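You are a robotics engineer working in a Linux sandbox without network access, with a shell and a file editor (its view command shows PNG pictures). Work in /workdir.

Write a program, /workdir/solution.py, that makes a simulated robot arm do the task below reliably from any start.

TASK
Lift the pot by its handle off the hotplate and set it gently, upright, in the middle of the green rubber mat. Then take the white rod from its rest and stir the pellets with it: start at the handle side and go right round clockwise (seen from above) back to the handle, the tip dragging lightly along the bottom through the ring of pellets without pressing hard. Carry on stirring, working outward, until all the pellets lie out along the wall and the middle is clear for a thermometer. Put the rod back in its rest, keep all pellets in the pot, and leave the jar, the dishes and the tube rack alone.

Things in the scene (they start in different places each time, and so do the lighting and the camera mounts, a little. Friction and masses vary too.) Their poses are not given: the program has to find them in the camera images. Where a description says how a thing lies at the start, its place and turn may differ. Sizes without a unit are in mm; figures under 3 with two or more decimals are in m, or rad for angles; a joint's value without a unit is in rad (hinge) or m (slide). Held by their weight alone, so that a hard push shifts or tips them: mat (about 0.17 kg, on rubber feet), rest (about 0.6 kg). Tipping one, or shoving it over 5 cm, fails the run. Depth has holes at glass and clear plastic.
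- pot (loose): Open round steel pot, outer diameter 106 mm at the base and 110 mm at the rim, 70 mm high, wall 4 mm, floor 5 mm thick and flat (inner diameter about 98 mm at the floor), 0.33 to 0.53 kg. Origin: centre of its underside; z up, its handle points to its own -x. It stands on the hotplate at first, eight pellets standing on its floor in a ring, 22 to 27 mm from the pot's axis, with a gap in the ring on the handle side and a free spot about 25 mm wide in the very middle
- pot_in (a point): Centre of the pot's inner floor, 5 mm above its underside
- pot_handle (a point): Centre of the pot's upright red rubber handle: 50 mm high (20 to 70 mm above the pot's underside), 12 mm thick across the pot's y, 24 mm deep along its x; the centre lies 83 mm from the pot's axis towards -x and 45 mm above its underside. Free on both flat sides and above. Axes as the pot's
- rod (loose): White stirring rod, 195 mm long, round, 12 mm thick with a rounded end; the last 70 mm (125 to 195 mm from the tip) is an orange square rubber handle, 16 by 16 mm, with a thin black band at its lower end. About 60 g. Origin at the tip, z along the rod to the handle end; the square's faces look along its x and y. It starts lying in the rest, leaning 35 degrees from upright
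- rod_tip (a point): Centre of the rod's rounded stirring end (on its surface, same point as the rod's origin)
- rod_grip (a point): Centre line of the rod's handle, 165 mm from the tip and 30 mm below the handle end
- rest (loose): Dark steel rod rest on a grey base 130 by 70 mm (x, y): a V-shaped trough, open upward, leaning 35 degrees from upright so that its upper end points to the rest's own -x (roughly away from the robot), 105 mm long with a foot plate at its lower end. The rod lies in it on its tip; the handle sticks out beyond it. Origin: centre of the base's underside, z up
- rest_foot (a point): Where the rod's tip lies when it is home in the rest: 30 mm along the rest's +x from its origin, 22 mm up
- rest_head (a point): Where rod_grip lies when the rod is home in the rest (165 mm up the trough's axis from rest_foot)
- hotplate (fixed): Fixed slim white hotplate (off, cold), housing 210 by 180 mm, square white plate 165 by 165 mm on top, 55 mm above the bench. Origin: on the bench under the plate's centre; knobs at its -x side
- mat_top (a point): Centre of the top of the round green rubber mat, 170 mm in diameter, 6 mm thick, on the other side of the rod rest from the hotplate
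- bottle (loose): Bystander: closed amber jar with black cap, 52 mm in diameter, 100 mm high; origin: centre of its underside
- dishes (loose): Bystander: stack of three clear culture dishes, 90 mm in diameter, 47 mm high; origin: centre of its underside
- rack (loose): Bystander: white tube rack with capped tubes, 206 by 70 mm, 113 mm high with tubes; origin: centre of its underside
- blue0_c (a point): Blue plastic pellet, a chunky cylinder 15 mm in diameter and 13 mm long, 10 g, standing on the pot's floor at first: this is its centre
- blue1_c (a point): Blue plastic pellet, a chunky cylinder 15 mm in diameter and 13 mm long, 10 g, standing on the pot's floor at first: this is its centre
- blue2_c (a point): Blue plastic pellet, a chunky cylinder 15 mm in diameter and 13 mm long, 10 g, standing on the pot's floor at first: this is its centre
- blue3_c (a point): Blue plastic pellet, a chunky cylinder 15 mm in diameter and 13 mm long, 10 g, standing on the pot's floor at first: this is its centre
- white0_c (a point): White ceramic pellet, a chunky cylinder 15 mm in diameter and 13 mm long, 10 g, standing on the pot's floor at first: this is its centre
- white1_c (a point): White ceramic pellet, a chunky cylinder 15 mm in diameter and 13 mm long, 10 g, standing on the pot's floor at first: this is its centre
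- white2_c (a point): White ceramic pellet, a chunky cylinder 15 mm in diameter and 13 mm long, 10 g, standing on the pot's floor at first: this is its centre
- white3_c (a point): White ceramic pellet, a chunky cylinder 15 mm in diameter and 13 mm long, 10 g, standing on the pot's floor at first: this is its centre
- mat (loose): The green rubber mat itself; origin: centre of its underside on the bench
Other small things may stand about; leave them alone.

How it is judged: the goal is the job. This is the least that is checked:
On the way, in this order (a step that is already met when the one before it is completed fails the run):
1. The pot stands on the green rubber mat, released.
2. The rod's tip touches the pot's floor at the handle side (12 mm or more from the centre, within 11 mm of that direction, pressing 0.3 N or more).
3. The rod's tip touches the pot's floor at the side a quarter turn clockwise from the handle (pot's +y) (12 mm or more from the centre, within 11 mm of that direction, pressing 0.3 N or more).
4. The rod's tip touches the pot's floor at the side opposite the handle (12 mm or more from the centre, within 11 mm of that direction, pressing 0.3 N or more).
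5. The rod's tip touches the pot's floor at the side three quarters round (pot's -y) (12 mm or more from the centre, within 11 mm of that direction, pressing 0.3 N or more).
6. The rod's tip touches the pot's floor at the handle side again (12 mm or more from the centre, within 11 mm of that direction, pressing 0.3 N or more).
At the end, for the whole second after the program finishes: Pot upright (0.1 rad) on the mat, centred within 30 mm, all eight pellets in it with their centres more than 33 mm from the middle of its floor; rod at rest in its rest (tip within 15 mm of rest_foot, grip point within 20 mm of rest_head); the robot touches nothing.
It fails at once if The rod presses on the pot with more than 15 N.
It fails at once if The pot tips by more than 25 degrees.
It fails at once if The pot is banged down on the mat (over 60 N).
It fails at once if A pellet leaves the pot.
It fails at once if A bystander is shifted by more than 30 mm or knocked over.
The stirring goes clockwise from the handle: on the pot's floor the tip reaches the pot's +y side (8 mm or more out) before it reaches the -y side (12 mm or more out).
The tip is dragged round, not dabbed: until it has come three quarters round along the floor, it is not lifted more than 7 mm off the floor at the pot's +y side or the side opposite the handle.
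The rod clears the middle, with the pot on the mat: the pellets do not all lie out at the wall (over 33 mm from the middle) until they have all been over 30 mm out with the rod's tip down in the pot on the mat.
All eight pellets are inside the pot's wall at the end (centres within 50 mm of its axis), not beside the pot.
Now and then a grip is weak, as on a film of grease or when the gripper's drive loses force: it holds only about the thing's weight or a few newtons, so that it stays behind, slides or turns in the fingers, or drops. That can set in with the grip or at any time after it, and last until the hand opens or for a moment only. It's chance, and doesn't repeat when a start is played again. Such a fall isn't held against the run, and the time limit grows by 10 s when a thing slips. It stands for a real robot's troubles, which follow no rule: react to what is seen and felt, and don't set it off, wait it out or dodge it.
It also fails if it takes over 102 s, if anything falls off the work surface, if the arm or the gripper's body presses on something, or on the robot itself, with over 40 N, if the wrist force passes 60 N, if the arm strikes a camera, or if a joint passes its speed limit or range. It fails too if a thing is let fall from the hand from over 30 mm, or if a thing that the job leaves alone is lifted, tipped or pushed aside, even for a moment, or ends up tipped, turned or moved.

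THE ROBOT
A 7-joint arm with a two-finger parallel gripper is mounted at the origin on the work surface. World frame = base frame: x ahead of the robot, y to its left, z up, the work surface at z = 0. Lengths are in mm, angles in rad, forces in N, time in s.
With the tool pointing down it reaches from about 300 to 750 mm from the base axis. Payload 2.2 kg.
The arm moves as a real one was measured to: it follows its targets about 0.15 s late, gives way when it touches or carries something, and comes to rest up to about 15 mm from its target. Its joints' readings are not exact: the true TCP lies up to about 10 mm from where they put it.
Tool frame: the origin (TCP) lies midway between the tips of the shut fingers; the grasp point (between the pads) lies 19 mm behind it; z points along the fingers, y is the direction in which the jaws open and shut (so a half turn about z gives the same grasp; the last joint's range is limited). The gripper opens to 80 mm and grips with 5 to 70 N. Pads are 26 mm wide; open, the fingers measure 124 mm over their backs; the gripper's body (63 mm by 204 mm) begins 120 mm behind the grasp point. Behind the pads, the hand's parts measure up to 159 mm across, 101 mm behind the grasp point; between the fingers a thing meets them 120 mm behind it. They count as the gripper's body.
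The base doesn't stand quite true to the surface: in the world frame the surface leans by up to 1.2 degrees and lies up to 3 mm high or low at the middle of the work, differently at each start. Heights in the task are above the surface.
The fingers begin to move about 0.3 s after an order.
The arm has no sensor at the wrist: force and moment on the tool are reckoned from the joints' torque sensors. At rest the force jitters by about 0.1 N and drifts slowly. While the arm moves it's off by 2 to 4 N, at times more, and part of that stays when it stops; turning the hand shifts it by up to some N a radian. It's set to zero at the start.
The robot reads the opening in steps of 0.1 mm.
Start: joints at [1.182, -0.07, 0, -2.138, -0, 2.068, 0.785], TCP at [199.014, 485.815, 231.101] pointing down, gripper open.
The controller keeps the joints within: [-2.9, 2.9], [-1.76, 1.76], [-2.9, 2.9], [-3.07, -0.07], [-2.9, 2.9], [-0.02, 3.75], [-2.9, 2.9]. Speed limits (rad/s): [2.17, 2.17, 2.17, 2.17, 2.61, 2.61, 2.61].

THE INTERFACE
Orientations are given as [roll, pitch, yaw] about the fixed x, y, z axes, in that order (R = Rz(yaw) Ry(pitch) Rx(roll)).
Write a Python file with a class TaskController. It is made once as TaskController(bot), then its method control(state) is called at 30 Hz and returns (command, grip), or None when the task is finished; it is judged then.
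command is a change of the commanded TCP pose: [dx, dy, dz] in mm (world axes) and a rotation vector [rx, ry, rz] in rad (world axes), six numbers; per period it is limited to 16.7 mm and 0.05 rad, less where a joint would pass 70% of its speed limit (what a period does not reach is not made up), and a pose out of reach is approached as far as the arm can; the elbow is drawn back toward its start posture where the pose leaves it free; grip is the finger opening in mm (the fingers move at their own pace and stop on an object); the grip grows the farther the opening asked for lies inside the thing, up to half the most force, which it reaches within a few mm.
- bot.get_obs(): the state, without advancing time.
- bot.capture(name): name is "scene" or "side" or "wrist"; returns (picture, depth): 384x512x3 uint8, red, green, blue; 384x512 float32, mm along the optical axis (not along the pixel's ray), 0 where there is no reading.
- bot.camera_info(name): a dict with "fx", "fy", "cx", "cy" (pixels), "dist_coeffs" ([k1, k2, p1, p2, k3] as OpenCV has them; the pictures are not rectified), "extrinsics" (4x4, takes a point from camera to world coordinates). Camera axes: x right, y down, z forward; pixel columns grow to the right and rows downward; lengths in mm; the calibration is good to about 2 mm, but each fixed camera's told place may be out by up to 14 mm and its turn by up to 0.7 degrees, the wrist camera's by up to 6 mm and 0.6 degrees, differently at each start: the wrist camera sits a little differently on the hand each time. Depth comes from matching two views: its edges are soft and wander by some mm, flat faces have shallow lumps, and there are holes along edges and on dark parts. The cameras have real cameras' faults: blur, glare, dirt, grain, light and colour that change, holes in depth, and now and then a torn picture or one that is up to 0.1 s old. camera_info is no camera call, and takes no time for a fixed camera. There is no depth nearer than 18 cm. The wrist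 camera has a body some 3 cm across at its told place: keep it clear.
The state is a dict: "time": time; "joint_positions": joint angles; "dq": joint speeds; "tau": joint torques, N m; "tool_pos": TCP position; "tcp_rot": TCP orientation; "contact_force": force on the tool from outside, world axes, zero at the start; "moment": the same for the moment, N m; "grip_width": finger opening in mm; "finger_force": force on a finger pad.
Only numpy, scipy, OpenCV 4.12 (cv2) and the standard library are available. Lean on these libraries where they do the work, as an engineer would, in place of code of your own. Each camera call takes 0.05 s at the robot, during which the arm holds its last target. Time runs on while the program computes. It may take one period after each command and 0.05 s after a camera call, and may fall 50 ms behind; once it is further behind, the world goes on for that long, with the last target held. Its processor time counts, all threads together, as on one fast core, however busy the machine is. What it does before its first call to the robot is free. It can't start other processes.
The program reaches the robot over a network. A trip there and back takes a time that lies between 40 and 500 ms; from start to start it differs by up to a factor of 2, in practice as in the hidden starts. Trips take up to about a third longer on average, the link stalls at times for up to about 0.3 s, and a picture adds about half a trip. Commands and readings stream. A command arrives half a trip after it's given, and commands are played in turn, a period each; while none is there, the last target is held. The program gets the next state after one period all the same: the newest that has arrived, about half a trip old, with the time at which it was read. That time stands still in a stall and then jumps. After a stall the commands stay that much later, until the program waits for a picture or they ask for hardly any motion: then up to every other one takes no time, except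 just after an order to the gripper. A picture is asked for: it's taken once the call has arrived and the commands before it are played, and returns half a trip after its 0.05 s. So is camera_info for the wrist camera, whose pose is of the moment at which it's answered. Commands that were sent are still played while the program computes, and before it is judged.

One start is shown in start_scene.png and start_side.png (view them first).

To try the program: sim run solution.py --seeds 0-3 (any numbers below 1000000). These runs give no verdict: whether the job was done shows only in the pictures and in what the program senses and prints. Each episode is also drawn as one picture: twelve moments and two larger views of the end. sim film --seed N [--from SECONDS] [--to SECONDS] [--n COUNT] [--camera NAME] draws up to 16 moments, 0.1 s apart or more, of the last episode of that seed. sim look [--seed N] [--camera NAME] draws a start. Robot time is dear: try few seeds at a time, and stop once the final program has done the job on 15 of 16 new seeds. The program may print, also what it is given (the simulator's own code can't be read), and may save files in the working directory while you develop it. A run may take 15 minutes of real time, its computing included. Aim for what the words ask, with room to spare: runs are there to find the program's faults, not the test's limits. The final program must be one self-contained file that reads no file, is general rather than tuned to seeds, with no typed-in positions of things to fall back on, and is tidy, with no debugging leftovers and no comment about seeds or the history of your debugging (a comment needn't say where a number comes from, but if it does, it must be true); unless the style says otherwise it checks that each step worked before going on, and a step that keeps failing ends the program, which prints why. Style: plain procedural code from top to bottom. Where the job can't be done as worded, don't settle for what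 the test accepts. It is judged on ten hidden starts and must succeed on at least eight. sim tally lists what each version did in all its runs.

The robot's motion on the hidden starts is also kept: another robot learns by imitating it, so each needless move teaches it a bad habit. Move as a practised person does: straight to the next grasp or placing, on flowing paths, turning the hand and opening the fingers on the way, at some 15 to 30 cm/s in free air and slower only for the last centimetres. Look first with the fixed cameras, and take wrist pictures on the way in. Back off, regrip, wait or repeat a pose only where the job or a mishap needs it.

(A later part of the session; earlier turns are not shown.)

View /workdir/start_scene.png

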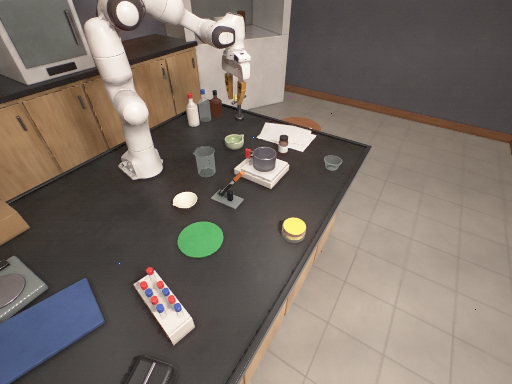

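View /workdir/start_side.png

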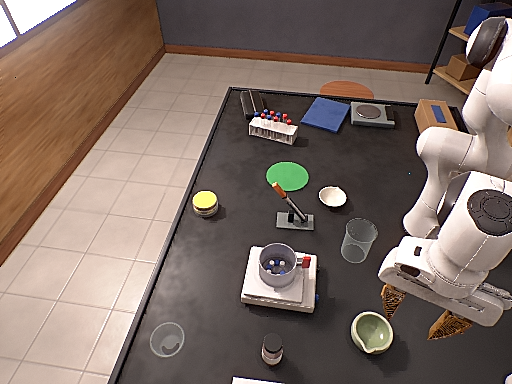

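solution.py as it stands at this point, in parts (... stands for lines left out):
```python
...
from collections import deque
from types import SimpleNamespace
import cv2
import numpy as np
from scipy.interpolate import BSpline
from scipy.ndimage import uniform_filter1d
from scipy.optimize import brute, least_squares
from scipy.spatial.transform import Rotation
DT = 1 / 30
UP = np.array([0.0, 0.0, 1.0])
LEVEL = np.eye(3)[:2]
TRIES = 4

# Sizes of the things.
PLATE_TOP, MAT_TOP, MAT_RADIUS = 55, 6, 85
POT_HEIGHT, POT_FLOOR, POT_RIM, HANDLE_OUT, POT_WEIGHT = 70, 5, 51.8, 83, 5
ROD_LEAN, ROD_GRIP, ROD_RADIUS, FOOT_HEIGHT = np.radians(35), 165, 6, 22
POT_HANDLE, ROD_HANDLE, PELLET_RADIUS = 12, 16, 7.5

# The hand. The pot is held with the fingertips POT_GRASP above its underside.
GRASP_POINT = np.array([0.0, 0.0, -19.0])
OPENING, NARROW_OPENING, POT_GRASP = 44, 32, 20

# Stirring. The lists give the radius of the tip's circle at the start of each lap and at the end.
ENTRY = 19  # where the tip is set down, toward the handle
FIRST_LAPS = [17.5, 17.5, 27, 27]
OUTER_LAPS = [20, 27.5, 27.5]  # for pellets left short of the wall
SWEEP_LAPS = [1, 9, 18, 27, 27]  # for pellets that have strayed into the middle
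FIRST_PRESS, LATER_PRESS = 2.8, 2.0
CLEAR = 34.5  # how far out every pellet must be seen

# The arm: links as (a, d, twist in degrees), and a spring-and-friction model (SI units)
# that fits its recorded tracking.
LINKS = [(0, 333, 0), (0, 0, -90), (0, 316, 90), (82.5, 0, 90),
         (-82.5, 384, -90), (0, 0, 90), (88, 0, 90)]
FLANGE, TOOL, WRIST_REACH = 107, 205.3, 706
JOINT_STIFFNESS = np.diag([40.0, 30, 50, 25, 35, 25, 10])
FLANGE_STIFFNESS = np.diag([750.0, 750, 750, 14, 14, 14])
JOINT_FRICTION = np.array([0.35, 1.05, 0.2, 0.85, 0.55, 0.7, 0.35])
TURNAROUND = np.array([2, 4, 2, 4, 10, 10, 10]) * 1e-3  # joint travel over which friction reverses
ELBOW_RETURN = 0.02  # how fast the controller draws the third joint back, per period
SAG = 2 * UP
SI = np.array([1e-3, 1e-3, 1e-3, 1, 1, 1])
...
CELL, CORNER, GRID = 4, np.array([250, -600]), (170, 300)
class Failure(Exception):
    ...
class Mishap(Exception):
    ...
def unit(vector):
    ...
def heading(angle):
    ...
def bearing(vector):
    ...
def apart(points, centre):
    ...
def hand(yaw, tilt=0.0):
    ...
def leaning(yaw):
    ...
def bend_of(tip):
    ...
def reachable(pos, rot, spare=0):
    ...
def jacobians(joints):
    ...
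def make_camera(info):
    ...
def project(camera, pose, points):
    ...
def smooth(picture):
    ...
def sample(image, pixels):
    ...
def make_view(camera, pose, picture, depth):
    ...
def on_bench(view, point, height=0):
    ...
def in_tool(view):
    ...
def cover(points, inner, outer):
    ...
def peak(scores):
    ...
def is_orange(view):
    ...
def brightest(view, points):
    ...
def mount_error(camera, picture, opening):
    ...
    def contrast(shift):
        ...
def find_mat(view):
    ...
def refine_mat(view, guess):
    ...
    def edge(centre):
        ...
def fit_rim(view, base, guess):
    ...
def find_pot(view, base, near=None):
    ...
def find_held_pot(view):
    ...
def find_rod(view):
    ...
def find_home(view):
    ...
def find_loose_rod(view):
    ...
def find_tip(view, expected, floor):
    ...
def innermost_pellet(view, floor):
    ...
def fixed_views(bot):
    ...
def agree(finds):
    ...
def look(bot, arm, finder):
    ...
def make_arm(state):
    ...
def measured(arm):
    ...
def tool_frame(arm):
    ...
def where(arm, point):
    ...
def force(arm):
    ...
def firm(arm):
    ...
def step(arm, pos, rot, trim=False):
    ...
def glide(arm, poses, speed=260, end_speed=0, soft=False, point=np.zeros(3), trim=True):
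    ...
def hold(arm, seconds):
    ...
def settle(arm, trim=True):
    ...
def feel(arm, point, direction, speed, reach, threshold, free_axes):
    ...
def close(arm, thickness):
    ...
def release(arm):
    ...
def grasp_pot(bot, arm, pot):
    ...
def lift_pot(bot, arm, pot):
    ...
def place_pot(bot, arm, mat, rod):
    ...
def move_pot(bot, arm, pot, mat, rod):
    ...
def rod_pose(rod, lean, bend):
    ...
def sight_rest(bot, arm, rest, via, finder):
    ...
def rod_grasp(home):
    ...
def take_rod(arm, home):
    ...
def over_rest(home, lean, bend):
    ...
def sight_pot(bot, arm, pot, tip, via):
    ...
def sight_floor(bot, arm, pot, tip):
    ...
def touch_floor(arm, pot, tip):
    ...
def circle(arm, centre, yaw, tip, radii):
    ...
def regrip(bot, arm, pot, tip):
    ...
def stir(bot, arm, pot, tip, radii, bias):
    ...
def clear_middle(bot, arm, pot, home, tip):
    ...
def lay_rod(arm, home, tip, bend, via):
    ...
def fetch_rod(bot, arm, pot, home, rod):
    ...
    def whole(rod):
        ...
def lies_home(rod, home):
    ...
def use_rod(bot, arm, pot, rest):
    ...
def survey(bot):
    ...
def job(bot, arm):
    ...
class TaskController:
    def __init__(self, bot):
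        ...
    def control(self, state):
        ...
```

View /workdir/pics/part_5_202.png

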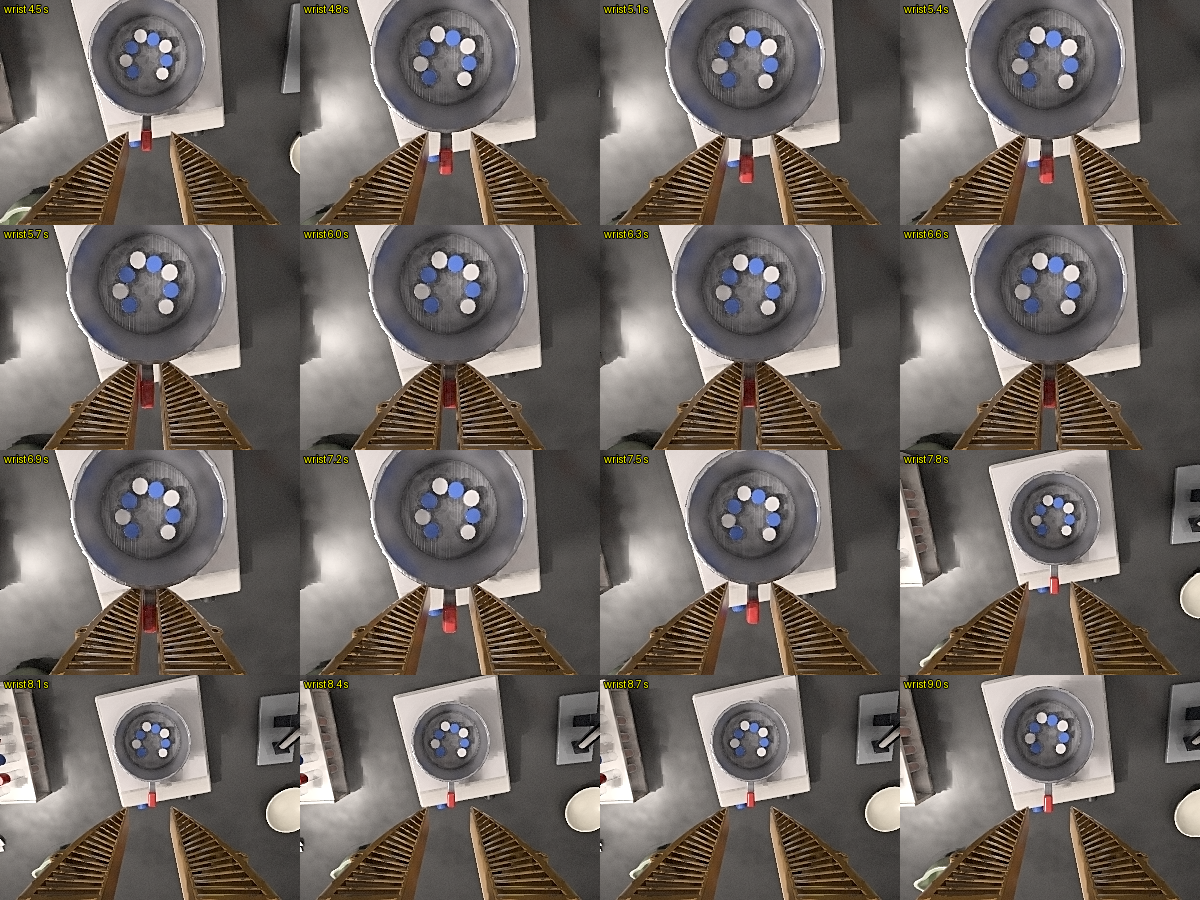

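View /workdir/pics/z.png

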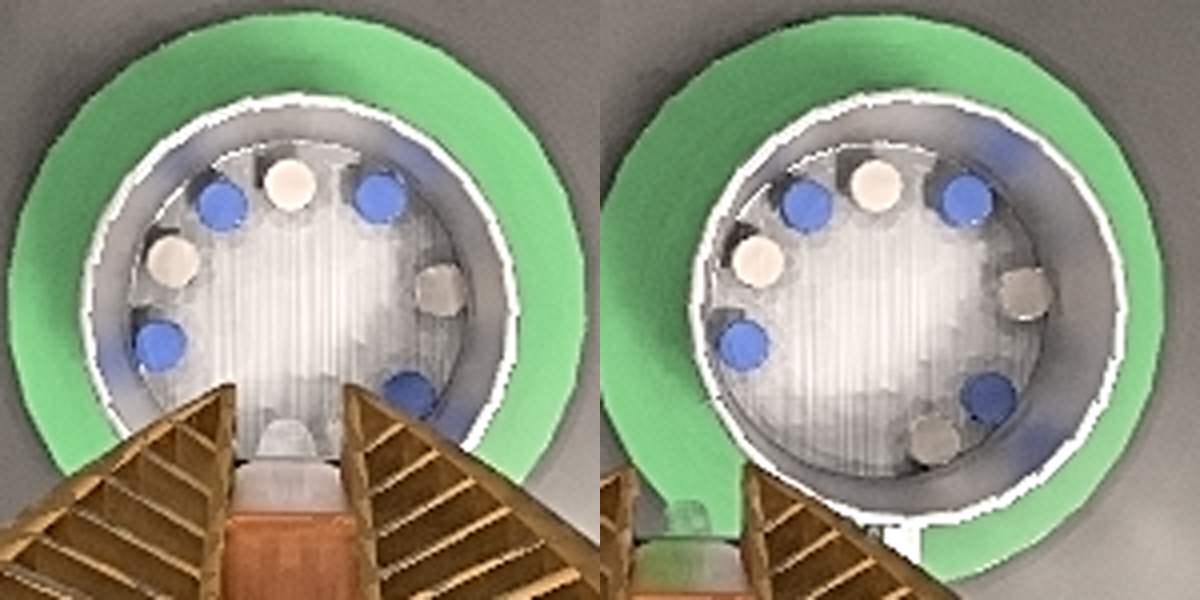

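```bash
cd /workdir && cat > dev/pel.py <<'E'
import subprocess,sys,cv2,numpy as np,re
out=[]
for a in sys.argv[1:]:
    s,T=a.split(':'); T=float(T)
    r=subprocess.run(f'sim film --seed {s} --from {T-7.4:.1f} --to {T-6.2:.1f} --n 4 --camera wrist',shell=True,capture_output=True,text=True).stdout
    im=cv2.imread(re.search(r'/\S+png',r).group()); row=[]
    for k in (0,3):
        t=im[(k//2)*450:(k//2+1)*450,(k%2)*600:(k%2+1)*600]
        b,g,rr=t.astype(int).transpose(2,0,1); m=(g-np.maximum(b,rr)>25).astype(np.uint8)
        m=cv2.morphologyEx(m,cv2.MORPH_OPEN,np.ones((3,3)))
        ys,xs=np.nonzero(m); (x,y),_=cv2.minEnclosingCircle(np.c_[xs,ys].astype(np.float32))
        c=cv2.resize(cv2.getRectSubPix(t,(150,150),(x,y)),(375,375),interpolation=cv2.INTER_CUBIC)
        cv2.putText(c,s,(4,18),0,.6,(0,255,255),2); row.append(c)
    out.append(cv2.vconcat(row))
cv2.imwrite('pics/z.png',cv2.hconcat(out))
E
python3 dev/pel.py 200:40.5 201:41.9 202:44.4 203:41.5
```

View /workdir/pics/z.png

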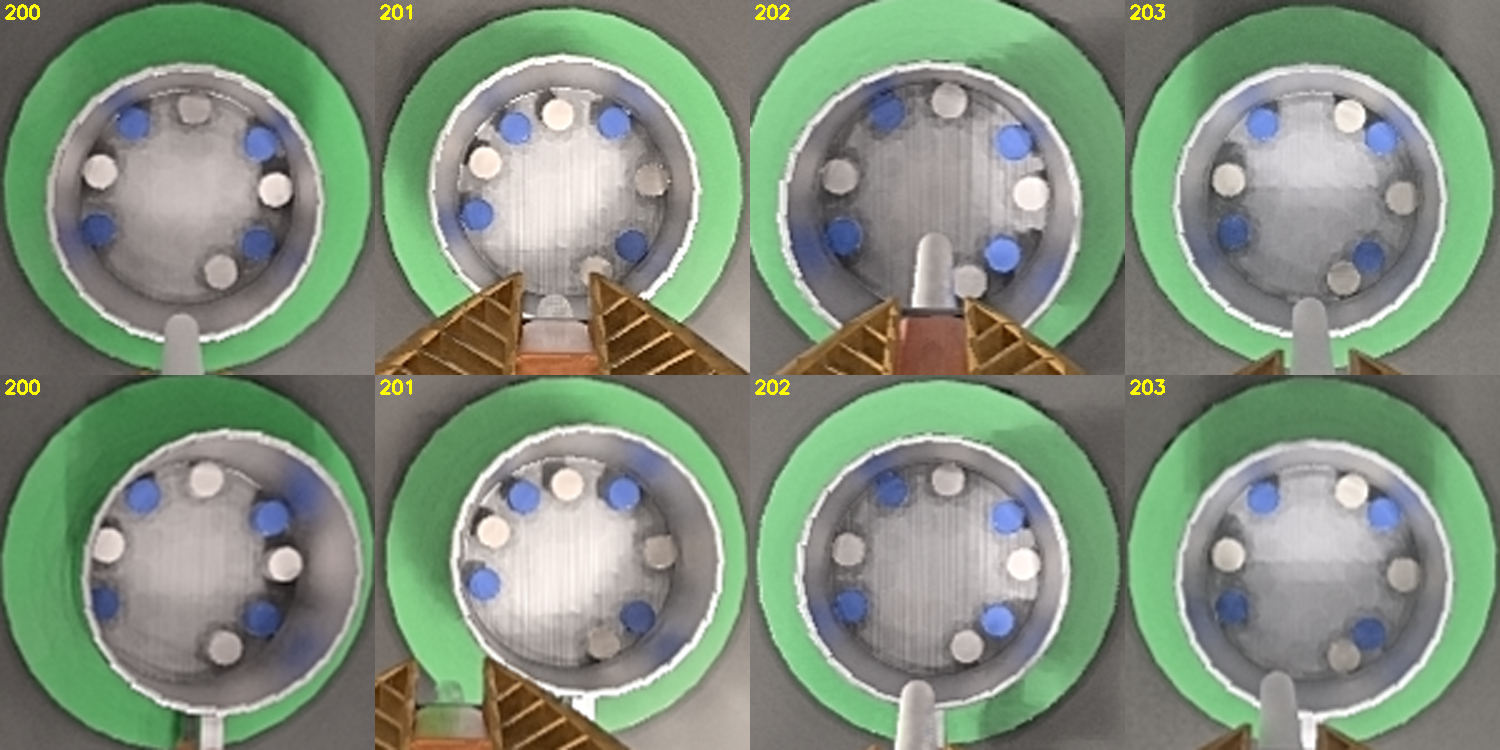

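```bash
cd /workdir && python3 - <<'E'
s=open('solution.py').read()
s=s.replace("""POT_HANDLE, ROD_HANDLE, PELLET_RADIUS = 12, 16, 7.5
""","""POT_HANDLE, ROD_HANDLE, PELLET_RADIUS, FLOOR_RADIUS = 12, 16, 7.5, 49
""")
s=s.replace("""FIRST_LAPS = [17.5, 17.5, 27, 27]
OUTER_LAPS = [20, 27.5, 27.5]  #""","""WIDEST = FLOOR_RADIUS - 2 * PELLET_RADIUS - ROD_RADIUS  # a pellet just fits between rod and wall
FIRST_LAPS = [17.5, 17.5, WIDEST, WIDEST]
OUTER_LAPS = [20, WIDEST, WIDEST]  #""")
s=s.replace("[1, 9, 18, 27, 27]","[1, 9, 18, WIDEST, WIDEST]")
open('solution.py','w').write(s)
E
sed -n 20,40p solution.py; sim run solution.py --seeds 204-207 | tee dev/final.txt
```

```text

# Sizes of the things.
PLATE_TOP, MAT_TOP, MAT_RADIUS = 55, 6, 85
POT_HEIGHT, POT_FLOOR, POT_RIM, HANDLE_OUT, POT_WEIGHT = 70, 5, 51.8, 83, 5
ROD_LEAN, ROD_GRIP, ROD_RADIUS, FOOT_HEIGHT = np.radians(35), 165, 6, 22
POT_HANDLE, ROD_HANDLE, PELLET_RADIUS, FLOOR_RADIUS = 12, 16, 7.5, 49

# The hand. The pot is held with the fingertips POT_GRASP above its underside.
GRASP_POINT = np.array([0.0, 0.0, -19.0])
OPENING, NARROW_OPENING, POT_GRASP = 44, 32, 20

# Stirring. The lists give the radius of the tip's circle at the start of each lap and at the end.
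ENTRY = 19  # where the tip is set down, toward the handle
WIDEST = FLOOR_RADIUS - 2 * PELLET_RADIUS - ROD_RADIUS  # a pellet just fits between rod and wall
FIRST_LAPS = [17.5, 17.5, WIDEST, WIDEST]
OUTER_LAPS = [20, WIDEST, WIDEST]  # for pellets left short of the wall
SWEEP_LAPS = [1, 9, 18, WIDEST, WIDEST]  # for pellets that have strayed into the middle
FIRST_PRESS, LATER_PRESS = 2.8, 2.0
CLEAR = 34.5  # how far out every pellet must be seen

# The arm: links as (a, d, twist in degrees), and a spring-and-friction model (SI units)
seed 204: ran (39.39 s, 0.33 s of it while the program computed)
  peaks (forces smoothed over 0.04 s; joint_speed as a share of its limit): {'wrist_N': 6.46, 'joint_speed': 0.6}
  printed:
    Stirred: the nearest pellet lies 39 mm from the middle
    Done: the pot stands 3 mm from the mat's centre, its middle is clear and the rod is in its rest
seed 205: ran (41.23 s, 0.33 s of it while the program computed)
  peaks (forces smoothed over 0.04 s; joint_speed as a share of its limit): {'wrist_N': 6.69, 'joint_speed': 0.62}
  printed:
    Stirred: the nearest pellet lies 40 mm from the middle
    Done: the pot stands 2 mm from the mat's centre, its middle is clear and the rod is in its rest
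seed 206: ran (42.9 s, 0.31 s of it while the program computed)
  peaks (forces smoothed over 0.04 s; joint_speed as a share of its limit): {'wrist_N': 6.17, 'joint_speed': 0.59}
  printed:
    Stirred: the nearest pellet lies 39 mm from the middle
    Done: the pot stands 4 mm from the mat's centre, its middle is clear and the rod is in its rest
seed 207: ran (40.03 s, 0.38 s of it while the program computed)
  peaks (forces smoothed over 0.04 s; joint_speed as a share of its limit): {'wrist_N': 6.03, 'joint_speed': 0.71}
  printed:
    Stirred: the nearest pellet lies 39 mm from the middle
    Done: the pot stands 3 mm from the mat's centre, its middle is clear and the rod is in its rest
seed 204 drawn, picture: /workdir/pics/film_79_204.png
seed 205 drawn, picture: /workdir/pics/film_79_205.png
seed 206 drawn, picture: /workdir/pics/film_79_206.png
seed 207 drawn, picture: /workdir/pics/film_79_207.png
4 run
```

```bash
cd /workdir && cat > dev/sheet.py <<'E'
import sys,re,glob,cv2,subprocess
txt=open('dev/final.txt').read()
T=dict(re.findall(r'seed (\d+): ran \(([\d.]+)',txt)); P=dict(re.findall(r'seed (\d+) drawn, picture: (\S+)',txt))
seeds=sys.argv[1:]
subprocess.run(['python3','dev/pel.py']+[f'{s}:{T[s]}' for s in seeds])
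z=cv2.imread('pics/z.png')
e=cv2.hconcat([cv2.resize(cv2.vconcat([cv2.imread(P[s])[675:,:600],cv2.imread(P[s])[675:,600:]]),(375,562),interpolation=cv2.INTER_AREA) for s in seeds])
cv2.imwrite('pics/z.png',cv2.vconcat([z[375:],e]))
E
python3 dev/sheet.py 204 205 206 207
```

View /workdir/pics/z.png

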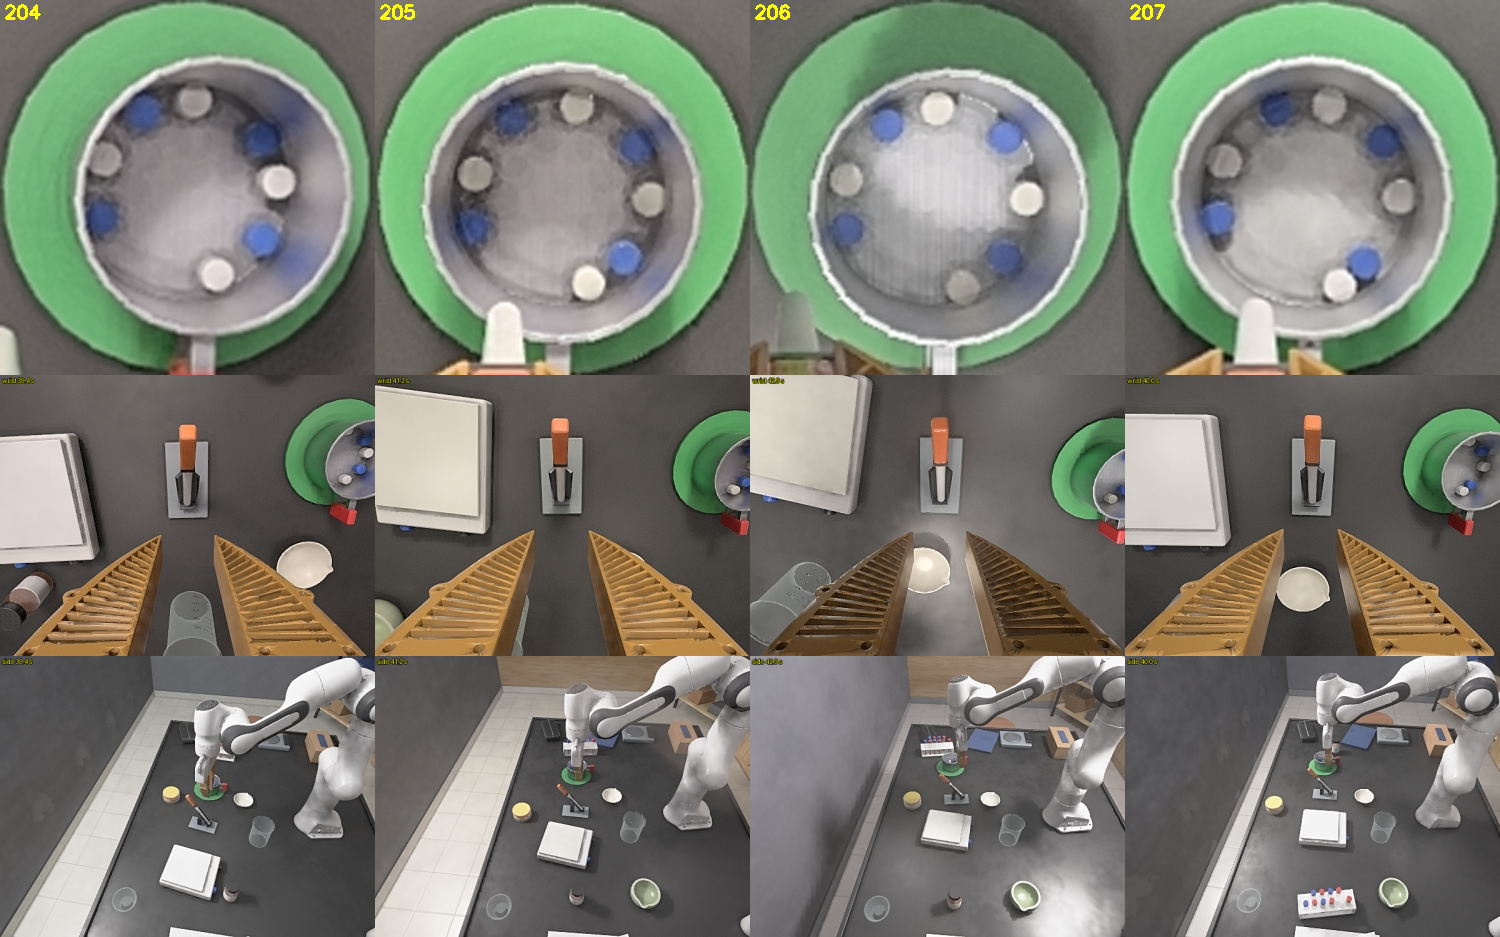

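```bash
cd /workdir && sim run solution.py --seeds 208-211 | tee -a dev/final.txt; python3 dev/sheet.py 208 209 210 211
```

View /workdir/pics/z.png

```text
seed 208: ran (41.04 s, 0.38 s of it while the program computed)
  peaks (forces smoothed over 0.04 s; joint_speed as a share of its limit): {'wrist_N': 6.04, 'joint_speed': 0.57}
  printed:
    Stirred: the nearest pellet lies 38 mm from the middle
    Done: the pot stands 1 mm from the mat's centre, its middle is clear and the rod is in its rest
seed 209: ran (40.97 s, 0.32 s of it while the program computed)
  peaks (forces smoothed over 0.04 s; joint_speed as a share of its limit): {'wrist_N': 7.3, 'joint_speed': 0.57}
  printed:
    Stirred: the nearest pellet lies 40 mm from the middle
    Done: the pot stands 4 mm from the mat's centre, its middle is clear and the rod is in its rest
seed 210: ran (41.18 s, 0.36 s of it while the program computed)
  peaks (forces smoothed over 0.04 s; joint_speed as a share of its limit): {'wrist_N': 6.38, 'joint_speed': 0.75}
  printed:
    Stirred: the nearest pellet lies 37 mm from the middle
    Done: the pot stands 3 mm from the mat's centre, its middle is clear and the rod is in its rest
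seed 211: ran (41.08 s, 0.38 s of it while the program computed)
  peaks (forces smoothed over 0.04 s; joint_speed as a share of its limit): {'wrist_N': 7.13, 'joint_speed': 0.63}
  printed:
    Stirred: the nearest pellet lies 39 mm from the middle
    Done: the pot stands 3 mm from the mat's centre, its middle is clear and the rod is in its rest
seed 208 drawn, picture: /workdir/pics/film_83_208.png
seed 209 drawn, picture: /workdir/pics/film_83_209.png
seed 210 drawn, picture: /workdir/pics/film_83_210.png
seed 211 drawn, picture: /workdir/pics/film_83_211.png
4 run
```

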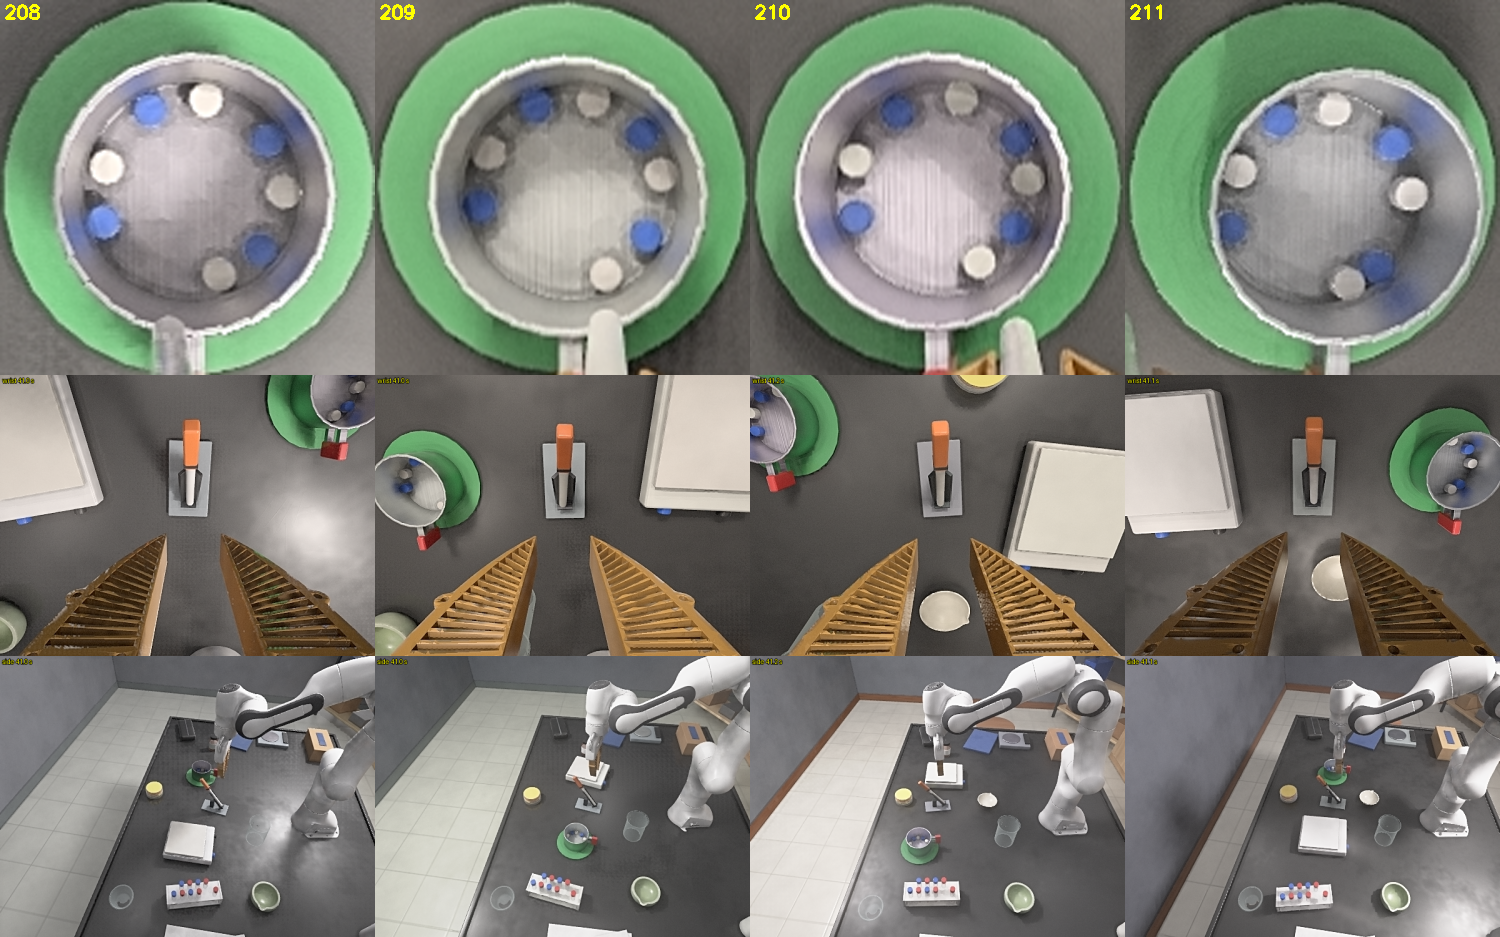

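```bash
cd /workdir && sim run solution.py --seeds 212-215 | tee -a dev/final.txt; python3 dev/sheet.py 212 213 214 215
```

View /workdir/pics/z.png

```text
seed 212: ran (42.29 s, 0.32 s of it while the program computed)
  peaks (forces smoothed over 0.04 s; joint_speed as a share of its limit): {'wrist_N': 7.51, 'joint_speed': 0.75}
  printed:
    Stirred: the nearest pellet lies 38 mm from the middle
    Done: the pot stands 3 mm from the mat's centre, its middle is clear and the rod is in its rest
seed 213: ran (41.41 s, 0.34 s of it while the program computed)
  peaks (forces smoothed over 0.04 s; joint_speed as a share of its limit): {'wrist_N': 5.89, 'joint_speed': 0.55}
  printed:
    Stirred: the nearest pellet lies 39 mm from the middle
    Done: the pot stands 2 mm from the mat's centre, its middle is clear and the rod is in its rest
seed 214: ran (40.18 s, 0.31 s of it while the program computed)
  peaks (forces smoothed over 0.04 s; joint_speed as a share of its limit): {'wrist_N': 6.61, 'joint_speed': 0.59}
  printed:
    Stirred: the nearest pellet lies 39 mm from the middle
    Done: the pot stands 4 mm from the mat's centre, its middle is clear and the rod is in its rest
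seed 215: ran (39.73 s, 0.34 s of it while the program computed)
  peaks (forces smoothed over 0.04 s; joint_speed as a share of its limit): {'wrist_N': 6.91, 'joint_speed': 0.75}
  printed:
    Stirred: the nearest pellet lies 39 mm from the middle
    Done: the pot stands 3 mm from the mat's centre, its middle is clear and the rod is in its rest
seed 212 drawn, picture: /workdir/pics/film_87_212.png
seed 213 drawn, picture: /workdir/pics/film_87_213.png
seed 214 drawn, picture: /workdir/pics/film_87_214.png
seed 215 drawn, picture: /workdir/pics/film_87_215.png
4 run
```

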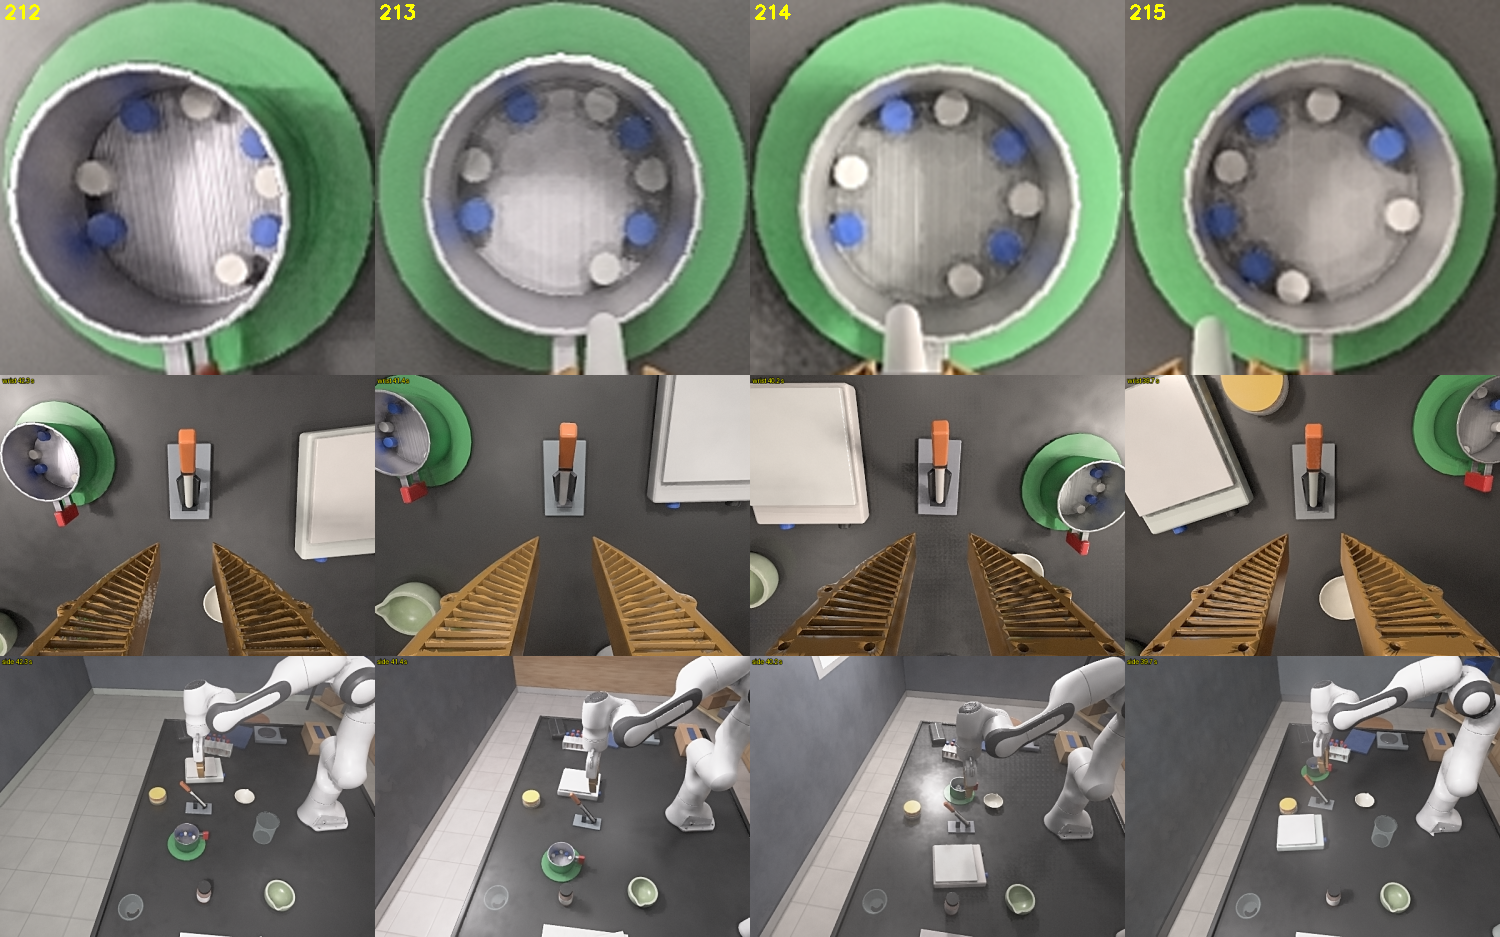

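```bash
cd /workdir && sim run solution.py --seeds 216-219 | tee -a dev/final.txt; python3 dev/sheet.py 216 217 218 219; sim tally | tail -4
```

View /workdir/pics/z.png

```text
seed 216: ran (40.57 s, 0.33 s of it while the program computed)
  peaks (forces smoothed over 0.04 s; joint_speed as a share of its limit): {'wrist_N': 6.21, 'joint_speed': 0.66}
  printed:
    Stirred: the nearest pellet lies 39 mm from the middle
    Done: the pot stands 3 mm from the mat's centre, its middle is clear and the rod is in its rest
seed 217: ran (41.83 s, 0.37 s of it while the program computed)
  peaks (forces smoothed over 0.04 s; joint_speed as a share of its limit): {'wrist_N': 6.27, 'joint_speed': 0.58}
  printed:
    Stirred: the nearest pellet lies 40 mm from the middle
    Done: the pot stands 1 mm from the mat's centre, its middle is clear and the rod is in its rest
seed 218: ran (41.97 s, 0.31 s of it while the program computed)
  peaks (forces smoothed over 0.04 s; joint_speed as a share of its limit): {'wrist_N': 6.86, 'joint_speed': 0.58}
  printed:
    Stirred: the nearest pellet lies 38 mm from the middle
    Done: the pot stands 3 mm from the mat's centre, its middle is clear and the rod is in its rest
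seed 219: ran (42.08 s, 0.31 s of it while the program computed)
  peaks (forces smoothed over 0.04 s; joint_speed as a share of its limit): {'wrist_N': 7.42, 'joint_speed': 0.63}
  printed:
    Stirred: the nearest pellet lies 38 mm from the middle
    Done: the pot stands 2 mm from the mat's centre, its middle is clear and the rod is in its rest
seed 216 drawn, picture: /workdir/pics/film_91_216.png
seed 217 drawn, picture: /workdir/pics/film_91_217.png
seed 218 drawn, picture: /workdir/pics/film_91_218.png
seed 219 drawn, picture: /workdir/pics/film_91_219.png
4 run
version 19, dev/emu_10.py: 1 runs, on seeds 10; peak wrist force 6 N, highest fall 3 mm, largest shift of a thing to be left alone 0 mm
version 20, dev/emu_10.py: 1 runs, on seeds 10; peak wrist force 6 N, highest fall 96 mm, largest shift of a thing to be left alone 0 mm
version 21, solution.py: 4 runs, on seeds 200-203; peak wrist force 6 N, highest fall 4 mm, largest shift of a thing to be left alone 0 mm
version 22, solution.py as it stands: 16 runs, on seeds 204-219; peak wrist force 8 N, highest fall 4 mm, largest shift of a thing to be left alone 0 mm
```

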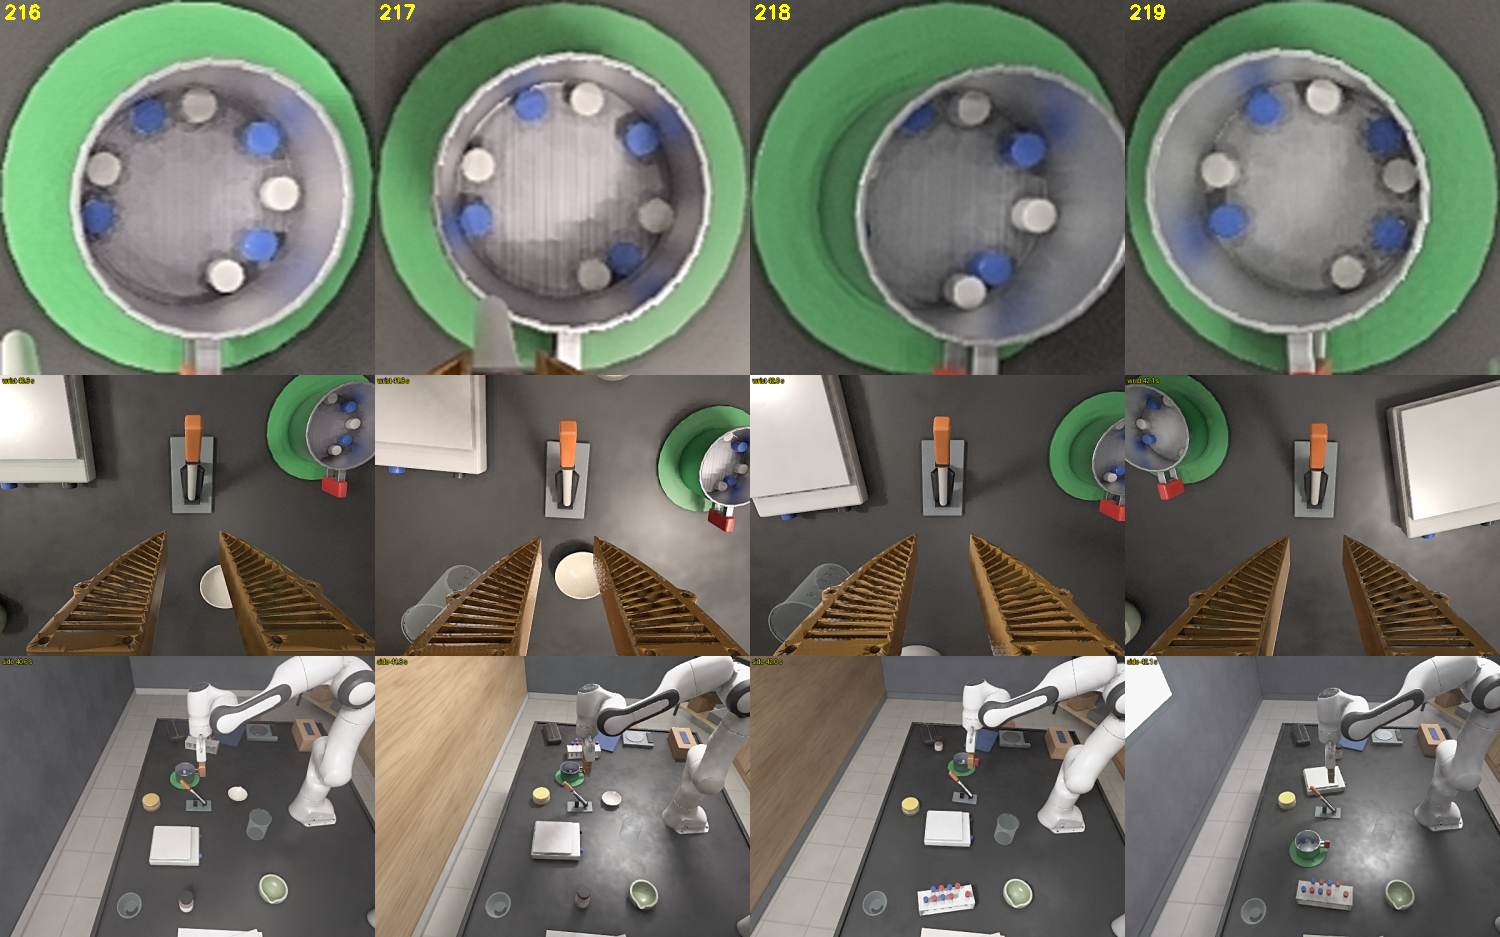

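```bash
cd /workdir && python3 dev/pel.py 218:41.4 218:40.9
```

View /workdir/pics/z.png

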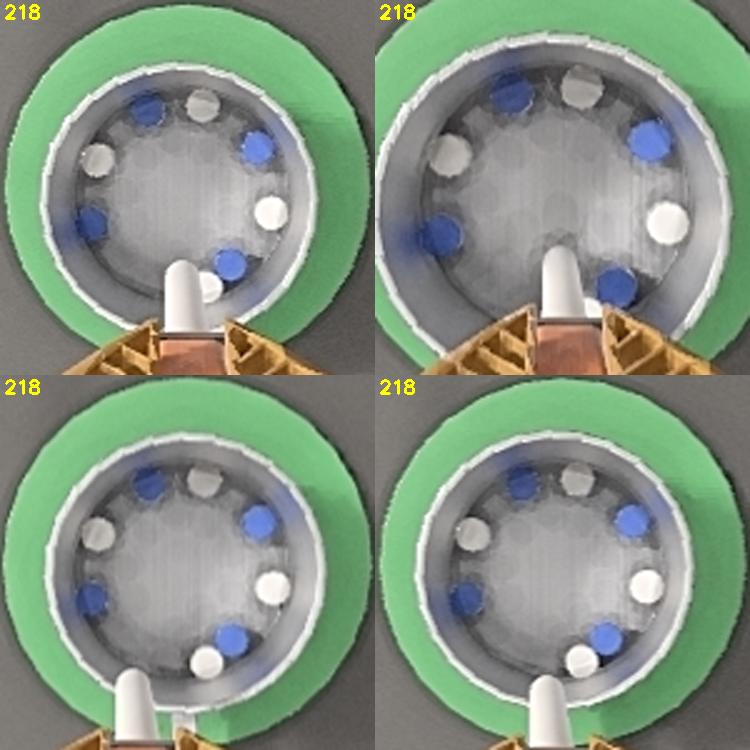

